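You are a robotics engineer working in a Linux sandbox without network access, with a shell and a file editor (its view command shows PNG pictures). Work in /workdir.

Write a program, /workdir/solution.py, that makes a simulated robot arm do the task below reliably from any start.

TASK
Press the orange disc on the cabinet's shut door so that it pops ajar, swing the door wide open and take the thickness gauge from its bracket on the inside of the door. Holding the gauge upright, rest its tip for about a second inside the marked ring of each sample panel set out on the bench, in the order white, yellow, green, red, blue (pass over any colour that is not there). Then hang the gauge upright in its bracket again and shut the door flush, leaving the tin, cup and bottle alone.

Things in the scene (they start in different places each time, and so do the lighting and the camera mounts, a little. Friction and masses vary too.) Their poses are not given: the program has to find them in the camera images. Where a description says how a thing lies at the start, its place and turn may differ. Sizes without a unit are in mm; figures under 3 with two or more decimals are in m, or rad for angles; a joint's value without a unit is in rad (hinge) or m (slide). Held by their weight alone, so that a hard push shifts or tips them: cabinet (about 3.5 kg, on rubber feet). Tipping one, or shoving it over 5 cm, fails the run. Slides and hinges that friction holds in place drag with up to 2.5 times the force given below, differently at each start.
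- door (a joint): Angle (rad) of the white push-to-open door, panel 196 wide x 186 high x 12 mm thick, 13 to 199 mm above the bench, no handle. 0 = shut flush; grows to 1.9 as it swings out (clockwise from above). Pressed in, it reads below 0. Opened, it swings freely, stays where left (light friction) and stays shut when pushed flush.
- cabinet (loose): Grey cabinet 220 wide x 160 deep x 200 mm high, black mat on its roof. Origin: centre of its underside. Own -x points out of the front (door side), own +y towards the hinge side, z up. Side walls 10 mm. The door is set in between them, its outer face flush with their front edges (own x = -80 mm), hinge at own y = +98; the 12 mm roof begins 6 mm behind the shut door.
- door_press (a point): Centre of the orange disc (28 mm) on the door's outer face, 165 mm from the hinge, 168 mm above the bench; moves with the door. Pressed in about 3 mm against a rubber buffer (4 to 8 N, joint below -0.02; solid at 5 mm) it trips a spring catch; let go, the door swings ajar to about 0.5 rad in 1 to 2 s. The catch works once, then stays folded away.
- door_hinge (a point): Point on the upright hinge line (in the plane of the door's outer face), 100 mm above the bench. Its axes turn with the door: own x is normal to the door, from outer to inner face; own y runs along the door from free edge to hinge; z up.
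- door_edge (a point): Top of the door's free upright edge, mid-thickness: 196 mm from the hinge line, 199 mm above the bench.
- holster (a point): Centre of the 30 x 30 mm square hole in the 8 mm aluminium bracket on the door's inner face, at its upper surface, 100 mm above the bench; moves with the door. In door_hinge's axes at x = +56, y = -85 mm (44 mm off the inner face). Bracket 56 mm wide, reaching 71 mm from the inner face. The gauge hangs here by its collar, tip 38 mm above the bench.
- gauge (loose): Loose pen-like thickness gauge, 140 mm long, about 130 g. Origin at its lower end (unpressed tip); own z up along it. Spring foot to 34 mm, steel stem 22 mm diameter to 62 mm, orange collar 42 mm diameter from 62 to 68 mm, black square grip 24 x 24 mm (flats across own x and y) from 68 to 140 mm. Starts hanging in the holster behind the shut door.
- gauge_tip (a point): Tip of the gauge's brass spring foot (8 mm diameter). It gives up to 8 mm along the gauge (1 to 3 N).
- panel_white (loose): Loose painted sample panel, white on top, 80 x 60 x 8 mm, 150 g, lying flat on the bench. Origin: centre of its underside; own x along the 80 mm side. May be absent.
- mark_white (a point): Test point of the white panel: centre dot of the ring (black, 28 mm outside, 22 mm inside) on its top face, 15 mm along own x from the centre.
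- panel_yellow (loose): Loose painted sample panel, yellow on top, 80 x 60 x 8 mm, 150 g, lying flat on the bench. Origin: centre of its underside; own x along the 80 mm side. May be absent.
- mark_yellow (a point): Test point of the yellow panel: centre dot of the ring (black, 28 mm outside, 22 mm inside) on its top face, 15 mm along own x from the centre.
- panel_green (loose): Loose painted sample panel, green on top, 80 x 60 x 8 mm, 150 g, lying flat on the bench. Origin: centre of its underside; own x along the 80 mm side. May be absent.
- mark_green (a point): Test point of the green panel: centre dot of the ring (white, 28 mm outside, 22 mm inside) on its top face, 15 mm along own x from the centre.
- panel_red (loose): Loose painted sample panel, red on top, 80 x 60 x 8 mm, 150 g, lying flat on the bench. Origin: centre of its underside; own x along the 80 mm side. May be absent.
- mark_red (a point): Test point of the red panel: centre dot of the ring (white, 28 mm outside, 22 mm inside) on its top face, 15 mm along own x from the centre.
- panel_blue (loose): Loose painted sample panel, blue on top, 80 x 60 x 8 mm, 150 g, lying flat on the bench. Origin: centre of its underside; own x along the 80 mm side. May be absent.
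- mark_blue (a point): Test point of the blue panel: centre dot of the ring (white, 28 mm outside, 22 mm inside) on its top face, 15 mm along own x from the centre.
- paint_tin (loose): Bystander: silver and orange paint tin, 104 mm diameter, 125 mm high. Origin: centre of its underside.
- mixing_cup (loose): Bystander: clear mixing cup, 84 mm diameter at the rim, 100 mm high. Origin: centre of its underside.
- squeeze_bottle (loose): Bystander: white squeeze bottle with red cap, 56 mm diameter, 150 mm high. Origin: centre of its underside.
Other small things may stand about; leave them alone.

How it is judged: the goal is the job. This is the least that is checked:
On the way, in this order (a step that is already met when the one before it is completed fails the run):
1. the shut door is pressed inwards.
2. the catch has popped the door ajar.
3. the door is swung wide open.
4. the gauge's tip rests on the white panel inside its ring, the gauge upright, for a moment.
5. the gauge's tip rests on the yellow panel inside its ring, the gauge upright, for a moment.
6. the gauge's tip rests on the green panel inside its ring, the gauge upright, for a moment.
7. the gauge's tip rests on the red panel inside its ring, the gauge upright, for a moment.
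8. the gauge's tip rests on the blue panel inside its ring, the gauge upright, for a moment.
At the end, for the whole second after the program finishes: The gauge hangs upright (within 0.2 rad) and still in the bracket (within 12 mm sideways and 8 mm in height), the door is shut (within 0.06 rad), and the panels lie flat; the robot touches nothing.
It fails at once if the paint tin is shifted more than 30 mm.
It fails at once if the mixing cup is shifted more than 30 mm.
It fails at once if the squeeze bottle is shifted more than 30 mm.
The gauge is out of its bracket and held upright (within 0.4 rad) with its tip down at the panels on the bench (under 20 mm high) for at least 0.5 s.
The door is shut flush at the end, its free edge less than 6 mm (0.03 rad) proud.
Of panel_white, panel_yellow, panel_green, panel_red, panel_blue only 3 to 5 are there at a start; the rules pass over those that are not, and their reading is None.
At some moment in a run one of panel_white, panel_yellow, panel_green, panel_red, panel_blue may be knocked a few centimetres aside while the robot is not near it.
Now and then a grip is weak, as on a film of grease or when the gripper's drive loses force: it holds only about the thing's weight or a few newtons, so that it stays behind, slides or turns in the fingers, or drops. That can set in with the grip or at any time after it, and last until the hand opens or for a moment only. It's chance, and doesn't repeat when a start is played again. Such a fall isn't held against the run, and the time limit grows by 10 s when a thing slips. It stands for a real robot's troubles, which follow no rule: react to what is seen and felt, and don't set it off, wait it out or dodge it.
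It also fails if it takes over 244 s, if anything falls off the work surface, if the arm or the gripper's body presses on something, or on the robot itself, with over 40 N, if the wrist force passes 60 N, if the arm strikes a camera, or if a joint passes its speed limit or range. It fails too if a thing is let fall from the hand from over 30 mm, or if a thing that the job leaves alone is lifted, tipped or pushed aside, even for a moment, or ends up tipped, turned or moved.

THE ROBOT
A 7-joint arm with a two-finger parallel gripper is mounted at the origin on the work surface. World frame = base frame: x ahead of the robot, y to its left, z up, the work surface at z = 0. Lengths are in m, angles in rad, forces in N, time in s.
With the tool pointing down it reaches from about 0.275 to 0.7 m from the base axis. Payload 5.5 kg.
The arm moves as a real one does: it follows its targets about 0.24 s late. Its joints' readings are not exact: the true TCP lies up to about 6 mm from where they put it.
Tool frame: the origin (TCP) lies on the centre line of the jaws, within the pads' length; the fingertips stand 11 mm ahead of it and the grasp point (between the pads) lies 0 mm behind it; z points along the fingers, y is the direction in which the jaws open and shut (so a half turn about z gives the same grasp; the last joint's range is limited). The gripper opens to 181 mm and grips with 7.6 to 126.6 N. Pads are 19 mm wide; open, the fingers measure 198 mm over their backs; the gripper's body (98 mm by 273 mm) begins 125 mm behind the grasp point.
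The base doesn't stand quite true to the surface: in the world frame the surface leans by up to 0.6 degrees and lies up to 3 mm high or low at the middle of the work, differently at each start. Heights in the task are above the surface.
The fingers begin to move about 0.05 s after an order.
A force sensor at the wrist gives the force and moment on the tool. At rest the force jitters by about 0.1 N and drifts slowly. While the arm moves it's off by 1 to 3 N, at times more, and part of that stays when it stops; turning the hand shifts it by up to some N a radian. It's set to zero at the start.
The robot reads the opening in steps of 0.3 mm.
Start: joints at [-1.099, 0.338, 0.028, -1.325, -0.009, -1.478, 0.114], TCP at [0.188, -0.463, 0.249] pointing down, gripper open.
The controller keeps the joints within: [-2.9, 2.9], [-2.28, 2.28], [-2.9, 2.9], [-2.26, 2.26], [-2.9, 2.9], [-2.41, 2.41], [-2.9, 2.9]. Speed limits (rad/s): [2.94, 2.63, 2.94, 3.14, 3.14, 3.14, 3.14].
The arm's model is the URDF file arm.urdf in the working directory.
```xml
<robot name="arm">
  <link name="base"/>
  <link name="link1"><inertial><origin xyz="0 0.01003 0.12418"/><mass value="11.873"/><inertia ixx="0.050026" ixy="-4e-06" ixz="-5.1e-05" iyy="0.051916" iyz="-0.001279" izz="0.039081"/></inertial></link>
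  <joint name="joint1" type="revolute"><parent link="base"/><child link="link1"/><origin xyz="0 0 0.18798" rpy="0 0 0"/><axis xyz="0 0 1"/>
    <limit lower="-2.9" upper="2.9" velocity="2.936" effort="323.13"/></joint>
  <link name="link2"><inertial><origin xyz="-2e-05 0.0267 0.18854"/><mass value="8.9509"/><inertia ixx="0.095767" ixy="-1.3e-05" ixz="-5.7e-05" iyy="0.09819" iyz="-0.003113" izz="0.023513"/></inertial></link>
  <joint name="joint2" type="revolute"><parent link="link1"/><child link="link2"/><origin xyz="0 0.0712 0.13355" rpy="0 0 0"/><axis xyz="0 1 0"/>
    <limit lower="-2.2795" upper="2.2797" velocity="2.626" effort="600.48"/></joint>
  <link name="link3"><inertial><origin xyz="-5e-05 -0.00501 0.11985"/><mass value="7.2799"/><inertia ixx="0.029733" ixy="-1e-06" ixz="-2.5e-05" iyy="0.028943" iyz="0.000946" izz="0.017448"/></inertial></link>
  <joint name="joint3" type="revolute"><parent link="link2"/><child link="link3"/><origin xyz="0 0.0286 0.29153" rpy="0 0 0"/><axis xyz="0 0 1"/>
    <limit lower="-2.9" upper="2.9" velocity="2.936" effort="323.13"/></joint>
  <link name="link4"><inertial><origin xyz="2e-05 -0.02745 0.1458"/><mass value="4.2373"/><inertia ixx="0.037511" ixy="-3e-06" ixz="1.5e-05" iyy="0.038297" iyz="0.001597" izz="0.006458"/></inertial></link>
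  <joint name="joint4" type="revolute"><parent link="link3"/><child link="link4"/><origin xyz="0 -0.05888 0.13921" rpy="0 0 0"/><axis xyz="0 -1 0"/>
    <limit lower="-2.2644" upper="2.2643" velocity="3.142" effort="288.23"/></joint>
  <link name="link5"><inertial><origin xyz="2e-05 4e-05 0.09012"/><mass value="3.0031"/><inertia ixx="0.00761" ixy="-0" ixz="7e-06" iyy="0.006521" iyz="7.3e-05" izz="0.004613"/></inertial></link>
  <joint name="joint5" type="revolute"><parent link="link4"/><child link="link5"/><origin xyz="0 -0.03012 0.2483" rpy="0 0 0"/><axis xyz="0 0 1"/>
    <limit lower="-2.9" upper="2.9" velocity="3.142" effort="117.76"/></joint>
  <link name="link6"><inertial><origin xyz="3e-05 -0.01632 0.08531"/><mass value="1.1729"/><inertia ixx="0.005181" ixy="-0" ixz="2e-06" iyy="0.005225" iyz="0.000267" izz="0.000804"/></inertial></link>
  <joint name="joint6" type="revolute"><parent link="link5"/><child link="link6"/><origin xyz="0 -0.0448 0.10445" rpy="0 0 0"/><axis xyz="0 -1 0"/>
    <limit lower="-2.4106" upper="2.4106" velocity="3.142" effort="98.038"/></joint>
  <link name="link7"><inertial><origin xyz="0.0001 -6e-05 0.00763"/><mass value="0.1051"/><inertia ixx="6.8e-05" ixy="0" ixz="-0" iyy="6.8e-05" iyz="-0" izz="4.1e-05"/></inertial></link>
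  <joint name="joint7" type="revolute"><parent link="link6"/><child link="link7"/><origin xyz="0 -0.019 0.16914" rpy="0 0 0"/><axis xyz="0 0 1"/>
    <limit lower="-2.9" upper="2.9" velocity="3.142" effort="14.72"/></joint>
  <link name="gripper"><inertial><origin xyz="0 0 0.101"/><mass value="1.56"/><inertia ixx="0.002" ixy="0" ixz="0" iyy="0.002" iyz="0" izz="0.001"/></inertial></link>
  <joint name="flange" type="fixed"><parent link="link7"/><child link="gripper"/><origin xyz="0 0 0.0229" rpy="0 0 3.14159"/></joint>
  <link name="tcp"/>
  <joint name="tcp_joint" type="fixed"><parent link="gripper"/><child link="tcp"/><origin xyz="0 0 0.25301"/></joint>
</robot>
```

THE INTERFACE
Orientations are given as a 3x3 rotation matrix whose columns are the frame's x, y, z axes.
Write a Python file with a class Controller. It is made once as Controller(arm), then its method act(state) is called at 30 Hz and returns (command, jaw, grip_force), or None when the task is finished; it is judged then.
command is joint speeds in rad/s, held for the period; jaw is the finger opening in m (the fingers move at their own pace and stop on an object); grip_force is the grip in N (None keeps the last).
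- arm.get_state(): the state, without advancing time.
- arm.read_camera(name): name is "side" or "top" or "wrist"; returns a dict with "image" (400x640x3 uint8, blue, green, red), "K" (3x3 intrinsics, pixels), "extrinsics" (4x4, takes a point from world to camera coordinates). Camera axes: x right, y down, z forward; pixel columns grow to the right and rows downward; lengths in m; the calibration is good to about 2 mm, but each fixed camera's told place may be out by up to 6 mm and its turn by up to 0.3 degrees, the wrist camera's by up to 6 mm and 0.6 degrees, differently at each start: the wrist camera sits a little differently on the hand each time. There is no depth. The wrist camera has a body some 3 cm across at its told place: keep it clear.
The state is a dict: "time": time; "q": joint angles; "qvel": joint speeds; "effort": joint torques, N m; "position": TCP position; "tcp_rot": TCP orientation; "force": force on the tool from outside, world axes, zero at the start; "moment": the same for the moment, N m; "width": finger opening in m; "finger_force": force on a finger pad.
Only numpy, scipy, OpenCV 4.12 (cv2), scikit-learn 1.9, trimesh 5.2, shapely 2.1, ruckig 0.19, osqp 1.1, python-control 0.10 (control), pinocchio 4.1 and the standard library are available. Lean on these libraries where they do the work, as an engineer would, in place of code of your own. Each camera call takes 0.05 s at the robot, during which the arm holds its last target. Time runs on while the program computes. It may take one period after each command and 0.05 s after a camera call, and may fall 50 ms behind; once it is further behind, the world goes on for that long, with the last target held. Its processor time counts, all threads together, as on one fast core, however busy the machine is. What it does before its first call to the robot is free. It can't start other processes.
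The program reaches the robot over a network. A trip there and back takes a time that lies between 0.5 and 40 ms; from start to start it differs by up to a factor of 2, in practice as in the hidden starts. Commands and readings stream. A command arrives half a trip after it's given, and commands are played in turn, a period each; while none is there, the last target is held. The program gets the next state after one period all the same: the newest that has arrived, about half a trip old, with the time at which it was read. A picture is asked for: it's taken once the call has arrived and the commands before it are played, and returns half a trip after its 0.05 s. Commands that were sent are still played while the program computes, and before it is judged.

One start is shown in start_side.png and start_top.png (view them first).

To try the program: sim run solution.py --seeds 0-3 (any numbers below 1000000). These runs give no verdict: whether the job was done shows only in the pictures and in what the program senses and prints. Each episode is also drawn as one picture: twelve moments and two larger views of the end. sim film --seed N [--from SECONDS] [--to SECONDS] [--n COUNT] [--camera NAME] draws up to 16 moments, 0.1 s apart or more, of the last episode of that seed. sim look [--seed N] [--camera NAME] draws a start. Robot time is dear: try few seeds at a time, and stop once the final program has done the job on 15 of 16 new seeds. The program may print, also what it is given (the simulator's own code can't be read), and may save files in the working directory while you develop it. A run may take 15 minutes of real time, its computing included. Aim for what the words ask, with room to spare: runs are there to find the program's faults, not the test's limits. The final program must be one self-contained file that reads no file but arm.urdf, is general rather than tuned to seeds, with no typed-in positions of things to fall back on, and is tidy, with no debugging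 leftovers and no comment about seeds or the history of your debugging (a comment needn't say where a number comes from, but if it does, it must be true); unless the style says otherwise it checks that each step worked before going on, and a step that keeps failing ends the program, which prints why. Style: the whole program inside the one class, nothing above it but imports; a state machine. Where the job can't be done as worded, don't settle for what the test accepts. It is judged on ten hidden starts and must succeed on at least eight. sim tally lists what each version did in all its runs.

View /workdir/start_side.png

View /workdir/start_top.png

```bash
cd /workdir; ls -la; sim --help; sim run --help; sim look --help; sim film --help; nproc; python -V; cat arm.urdf | head -5
```

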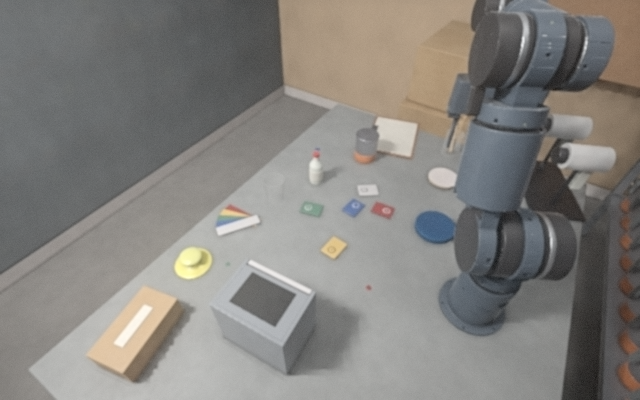

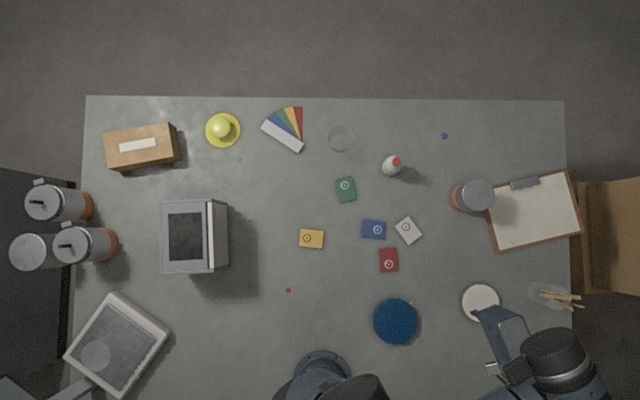

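```text
total 676
drwxr-xr-x  3 agent agent   4096 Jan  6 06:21 .
drwxr-xr-x 23 root  root    4096 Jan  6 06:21 ..
-rw-r--r--  1 agent agent   3493 Jan  1  1970 arm.urdf
drwxr-xr-x  2 agent agent   4096 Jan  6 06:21 pics
-rw-r--r--  1 agent agent 321179 Jan  1  1970 start_side.png
-rw-r--r--  1 agent agent 349000 Jan  1  1970 start_top.png
usage: sim [-h] {run,look,film,tally} ...

positional arguments:
  {run,look,film,tally}

options:
  -h, --help            show this help message and exit
usage: sim run [-h] [--seeds SEEDS] [--film] program

positional arguments:
  program

options:
  -h, --help     show this help message and exit
  --seeds SEEDS
  --film
usage: sim look [-h] [--seed SEED] [--camera CAMERA]

options:
  -h, --help       show this help message and exit
  --seed SEED
  --camera CAMERA
usage: sim film [-h] [--seed SEED] [--from START] [--to STOP] [--n N]
                [--camera CAMERA]

options:
  -h, --help       show this help message and exit
  --seed SEED
  --from START
  --to STOP
  --n N
  --camera CAMERA
4
Python 3.13.15
<robot name="arm">
  <link name="base"/>
  <link name="link1"><inertial><origin xyz="0 0.01003 0.12418"/><mass value="11.873"/><inertia ixx="0.050026" ixy="-4e-06" ixz="-5.1e-05" iyy="0.051916" iyz="-0.001279" izz="0.039081"/></inertial></link>
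  <joint name="joint1" type="revolute"><parent link="base"/><child link="link1"/><origin xyz="0 0 0.18798" rpy="0 0 0"/><axis xyz="0 0 1"/>
    <limit lower="-2.9" upper="2.9" velocity="2.936" effort="323.13"/></joint>
```

```bash
cd /workdir; for s in 1 2 3 4 5 6; do sim look --seed $s; done; sim look --seed 1 --camera wrist; ls pics
```

```text
picture: /workdir/pics/look_1.png
picture: /workdir/pics/look_2.png
picture: /workdir/pics/look_3.png
picture: /workdir/pics/look_4.png
picture: /workdir/pics/look_5.png
picture: /workdir/pics/look_6.png
picture: /workdir/pics/look_7.png
look_1.png
look_2.png
look_3.png
look_4.png
look_5.png
look_6.png
look_7.png
```

```bash
cd /workdir; python -c "
import cv2
for i in range(1,8): print(cv2.imread(f'pics/look_{i}.png').shape)"
```

View /workdir/pics/look_1.png

View /workdir/pics/look_7.png

```text
(400, 640, 3)
(400, 640, 3)
(400, 640, 3)
(400, 640, 3)
(400, 640, 3)
(400, 640, 3)
(400, 640, 3)
```

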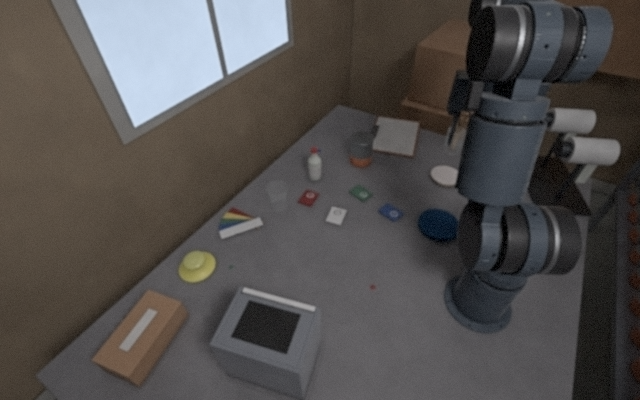

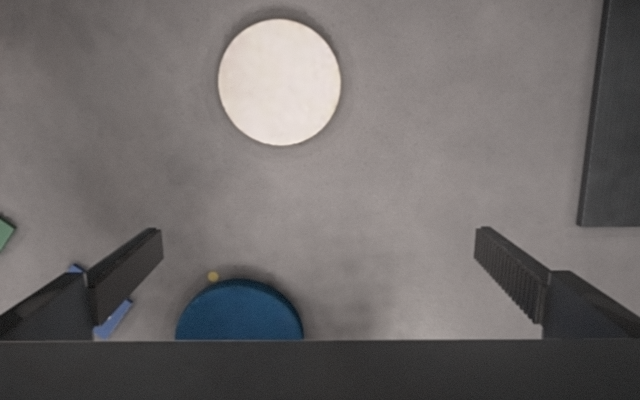

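```bash
cd /workdir; for s in 1 2 3 4 5 6 7 8 9 10 11 12; do sim look --seed $s --camera top; done >/dev/null; python -c "
import cv2,numpy as np
im=[cv2.imread(f'pics/look_{i}.png') for i in range(8,20)]
for k in range(2):
  a=im[6*k:6*k+6]
  cv2.imwrite(f'm{k}.png',np.vstack([np.hstack(a[i:i+2]) for i in (0,2,4)]))"
```

View /workdir/m0.png

View /workdir/m1.png

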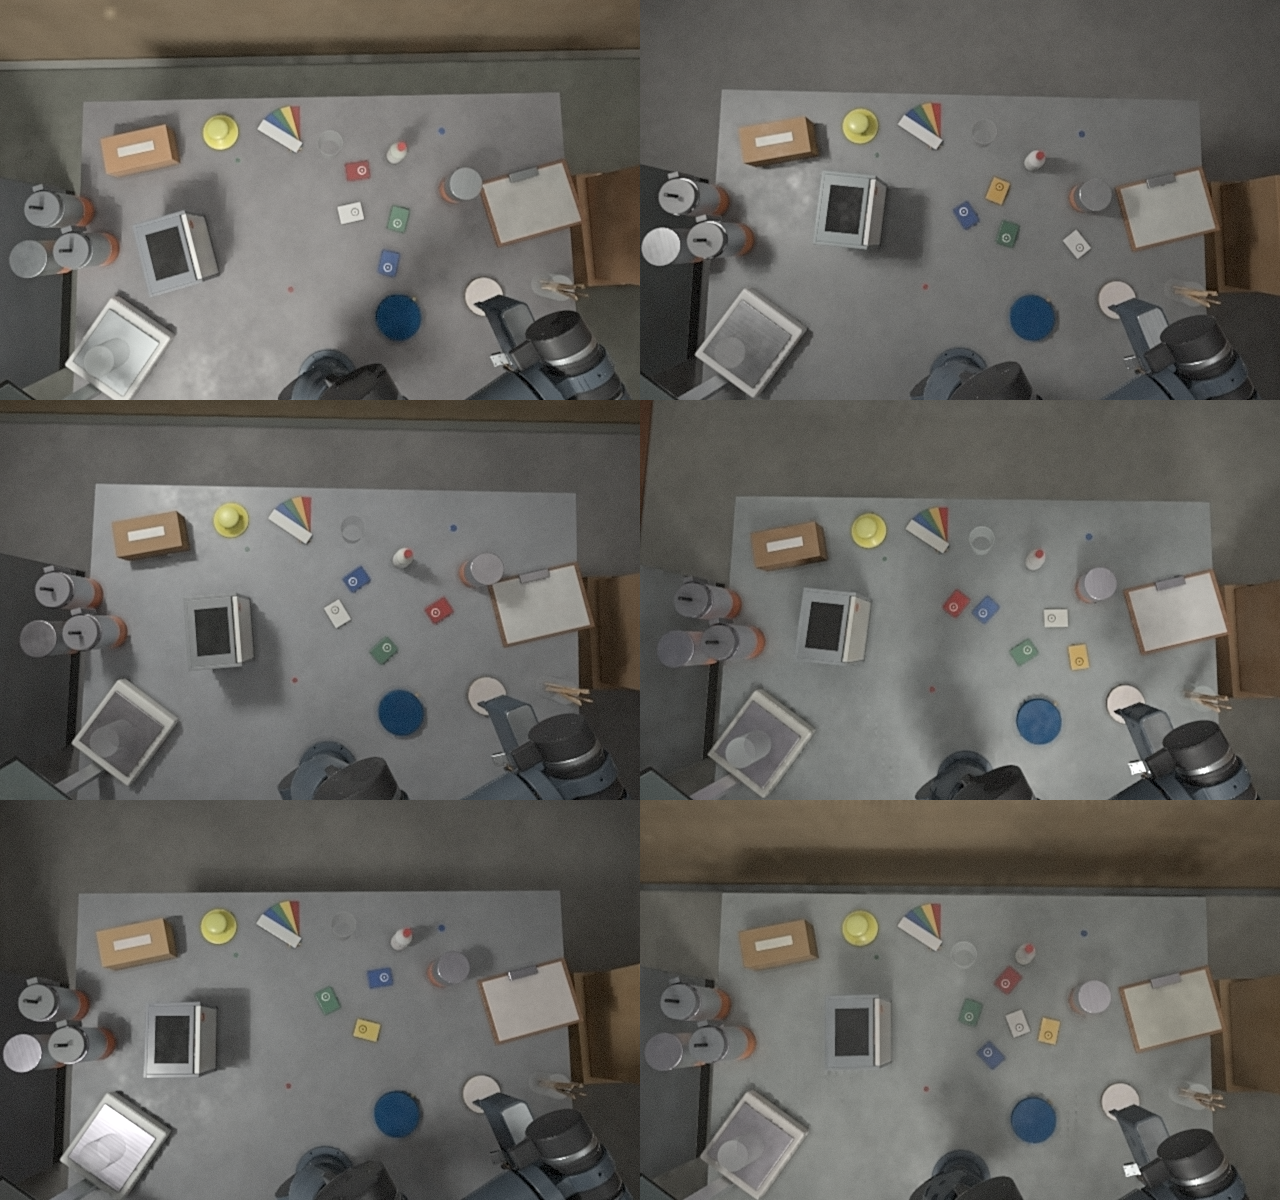

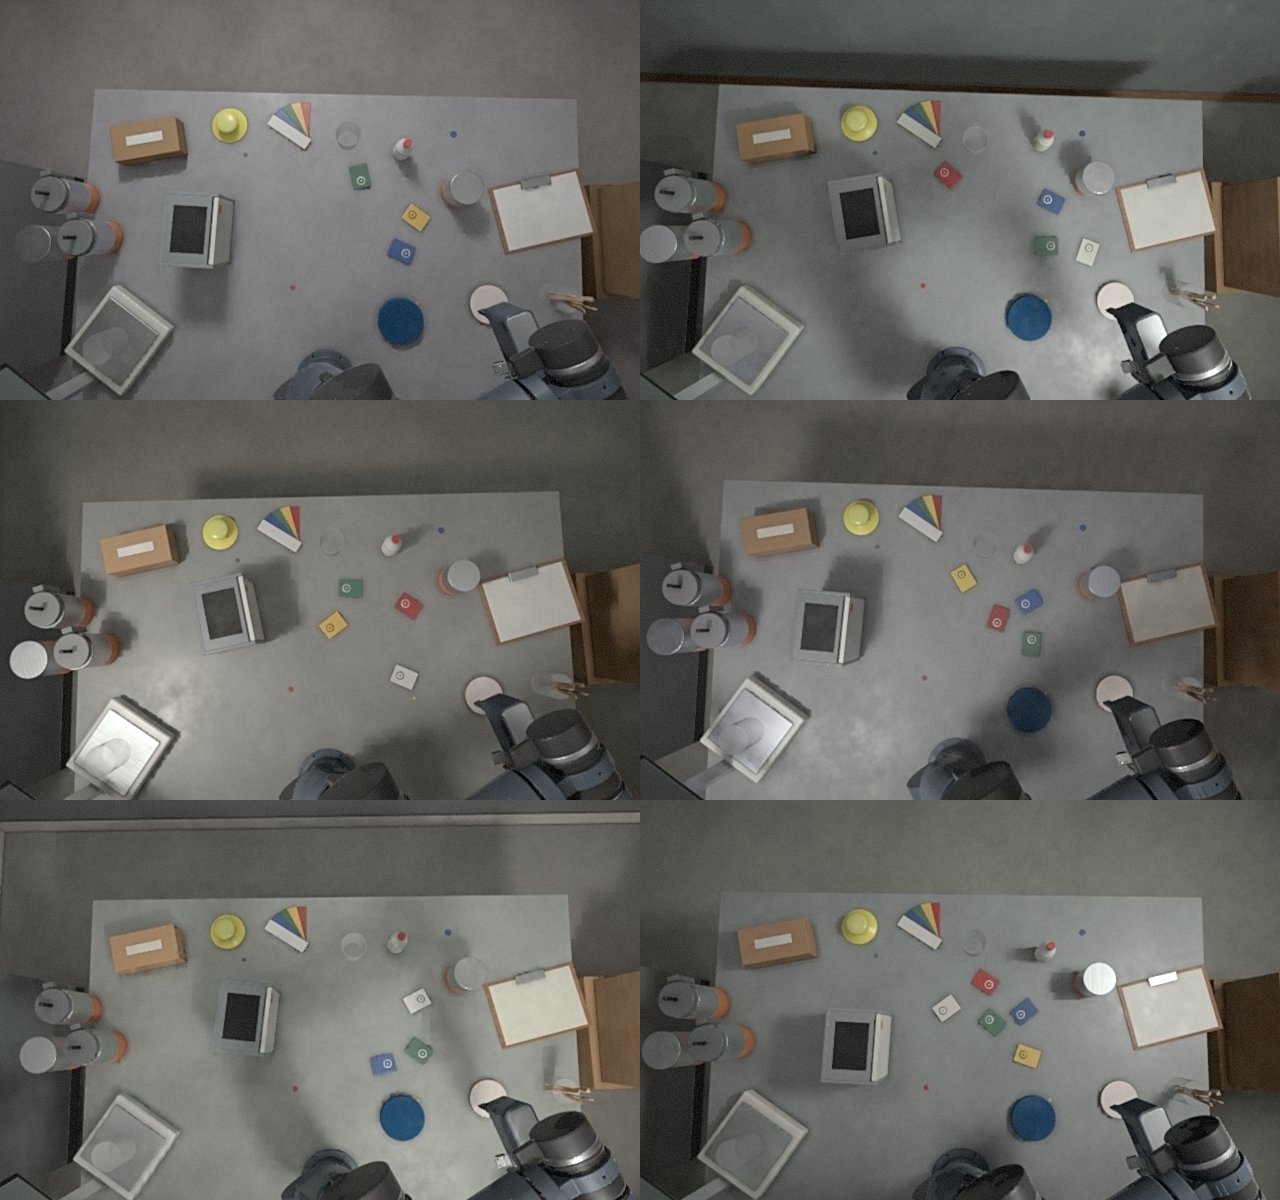

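```bash
cd /workdir; mkdir -p data; cat > probe.py <<'E'
import numpy as np, pickle, time, os
class Controller:
    def __init__(s, arm): s.arm=arm; s.n=0
    def act(s, st):
        np.set_printoptions(precision=4,suppress=True)
        d={'st':st}
        for c in ('top','side','wrist'):
            d[c]=s.arm.read_camera(c)
        T=np.eye(4);T[:3,:3]=st['tcp_rot'];T[:3,3]=st['position']
        for c in ('top','side','wrist'):
            print(c,d[c].keys(),d[c]['K'],np.linalg.inv(d[c]['extrinsics']),sep='\n')
        print(np.linalg.inv(T)@np.linalg.inv(d['wrist']['extrinsics']))
        print(st, os.getcwd())
        pickle.dump(d,open(f'data/start_{time.time_ns()}.pk','wb'))
        return None
E
sim run probe.py --seeds 0-1; ls data
```

```text
seed 0: ran (1.56 s)
  peaks (forces smoothed over 0.04 s; joint_speed as a share of its limit): {'wrist_N': 0.08, 'joint_speed': 0.0}
  printed:
    top
    dict_keys(['image', 'K', 'extrinsics'])
    [[410.4991   0.     327.2211]
     [  0.     410.4991 201.0819]
     [  0.       0.       1.    ]]
    [[-0.0074 -0.9966  0.0824  0.4818]
     [-1.      0.0076  0.0032 -0.022 ]
     [-0.0038 -0.0824 -0.9966  1.3996]
     [ 0.      0.      0.      1.    ]]
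    side
    dict_keys(['image', 'K', 'extrinsics'])
    [[342.4417   0.     317.3222]
     [  0.     342.4417 202.6726]
     [  0.       0.       1.    ]]
    [[-0.8326 -0.398   0.3851  0.1282]
     [-0.5537  0.5851 -0.5925  0.6877]
     [ 0.0105 -0.7066 -0.7075  0.9753]
     [ 0.      0.      0.      1.    ]]
    wrist
    dict_keys(['image', 'K', 'extrinsics'])
    [[441.0859   0.     320.9267]
     [  0.     441.0859 193.7465]
     [  0.       0.       1.    ]]
    [[-0.9268 -0.3652 -0.0879  0.2217]
     [-0.3756  0.9011  0.2167 -0.5398]
     [ 0.      0.2339 -0.9723  0.4825]
     [ 0.      0.      0.      1.    ]]
    [[ 0.0003 -0.9725 -0.2329  0.0836]
     [ 1.      0.0003  0.0001 -0.0028]
     [-0.0001 -0.2329  0.9725 -0.2335]
     [ 0.      0.      0.      1.    ]]
    {'time': 0.0, 'q': array([-1.0992,  0.3387,  0.0281, -1.3255, -0.0092, -1.4786,  0.1141]), 'qvel': array([-0.0031, -0.0012, -0.0023, -0.0004,  0.0013,  0.005 ,  0.0006]), 'effort': array([ -0.2166, -54.8908,  -3.3024,  25.7736,  -1.7381,   0.0303,
             0.0064]), 'position': array([ 0.1876, -0.4631,  0.2491]), 'tcp_rot': array([[ 0.3754, -0.9269, -0.0003],
           [-0.9269, -0.3754,  0.001 ],
           [-0.001 , -0.0001, -1.    ]]), 'force': array([0., 0., 0.]), 'moment': array([-0.0018, -0.0012, -0.0028]), 'finger_force': 0.0, 'width': 0.18088} /workdir
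seed 1: ran (1.51 s)
  peaks (forces smoothed over 0.04 s; joint_speed as a share of its limit): {'wrist_N': 0.08, 'joint_speed': 0.0}
  printed:
    top
    dict_keys(['image', 'K', 'extrinsics'])
    [[410.4991   0.     327.2211]
     [  0.     410.4991 201.0819]
     [  0.       0.       1.    ]]
    [[-0.0201 -0.9963  0.083   0.4758]
     [-0.9998  0.0203  0.0006 -0.0029]
     [-0.0023 -0.0829 -0.9966  1.4188]
     [ 0.      0.      0.      1.    ]]
    side
    dict_keys(['image', 'K', 'extrinsics'])
    [[342.4417   0.     317.3222]
     [  0.     342.4417 202.6726]
     [  0.       0.       1.    ]]
    [[-0.8505 -0.3697  0.3741  0.1358]
     [-0.5259  0.6083 -0.5945  0.708 ]
     [-0.0078 -0.7024 -0.7118  0.9863]
     [ 0.      0.      0.      1.    ]]
    wrist
    dict_keys(['image', 'K', 'extrinsics'])
    [[441.0859   0.     320.9267]
     [  0.     441.0859 193.7465]
     [  0.       0.       1.    ]]
    [[-0.9268 -0.3652 -0.0879  0.2217]
     [-0.3756  0.9011  0.2167 -0.5398]
     [ 0.      0.2339 -0.9723  0.4825]
     [ 0.      0.      0.      1.    ]]
    [[ 0.0002 -0.9725 -0.2329  0.0836]
     [ 1.      0.0002  0.0001 -0.0028]
     [-0.0001 -0.2329  0.9725 -0.2335]
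     [ 0.      0.      0.      1.    ]]
    {'time': 0.0, 'q': array([-1.0992,  0.3387,  0.0281, -1.3256, -0.0092, -1.4785,  0.1141]), 'qvel': array([-0.0026, -0.0001,  0.0035,  0.0024,  0.0018,  0.0026,  0.0016]), 'effort': array([  0.3684, -55.0147,  -3.0429,  34.6292,  -2.3017,   0.0253,
             0.0062]), 'position': array([ 0.1876, -0.4632,  0.249 ]), 'tcp_rot': array([[ 0.3754, -0.9269, -0.0003],
           [-0.9269, -0.3754,  0.001 ],
           [-0.001 , -0.0001, -1.    ]]), 'force': array([0., 0., 0.]), 'moment': array([ 0.0027, -0.0062,  0.0018]), 'finger_force': 0.0, 'width': 0.18088} /workdir
2 run
start_1799216659452916020.pk
start_1799216660726030349.pk
```

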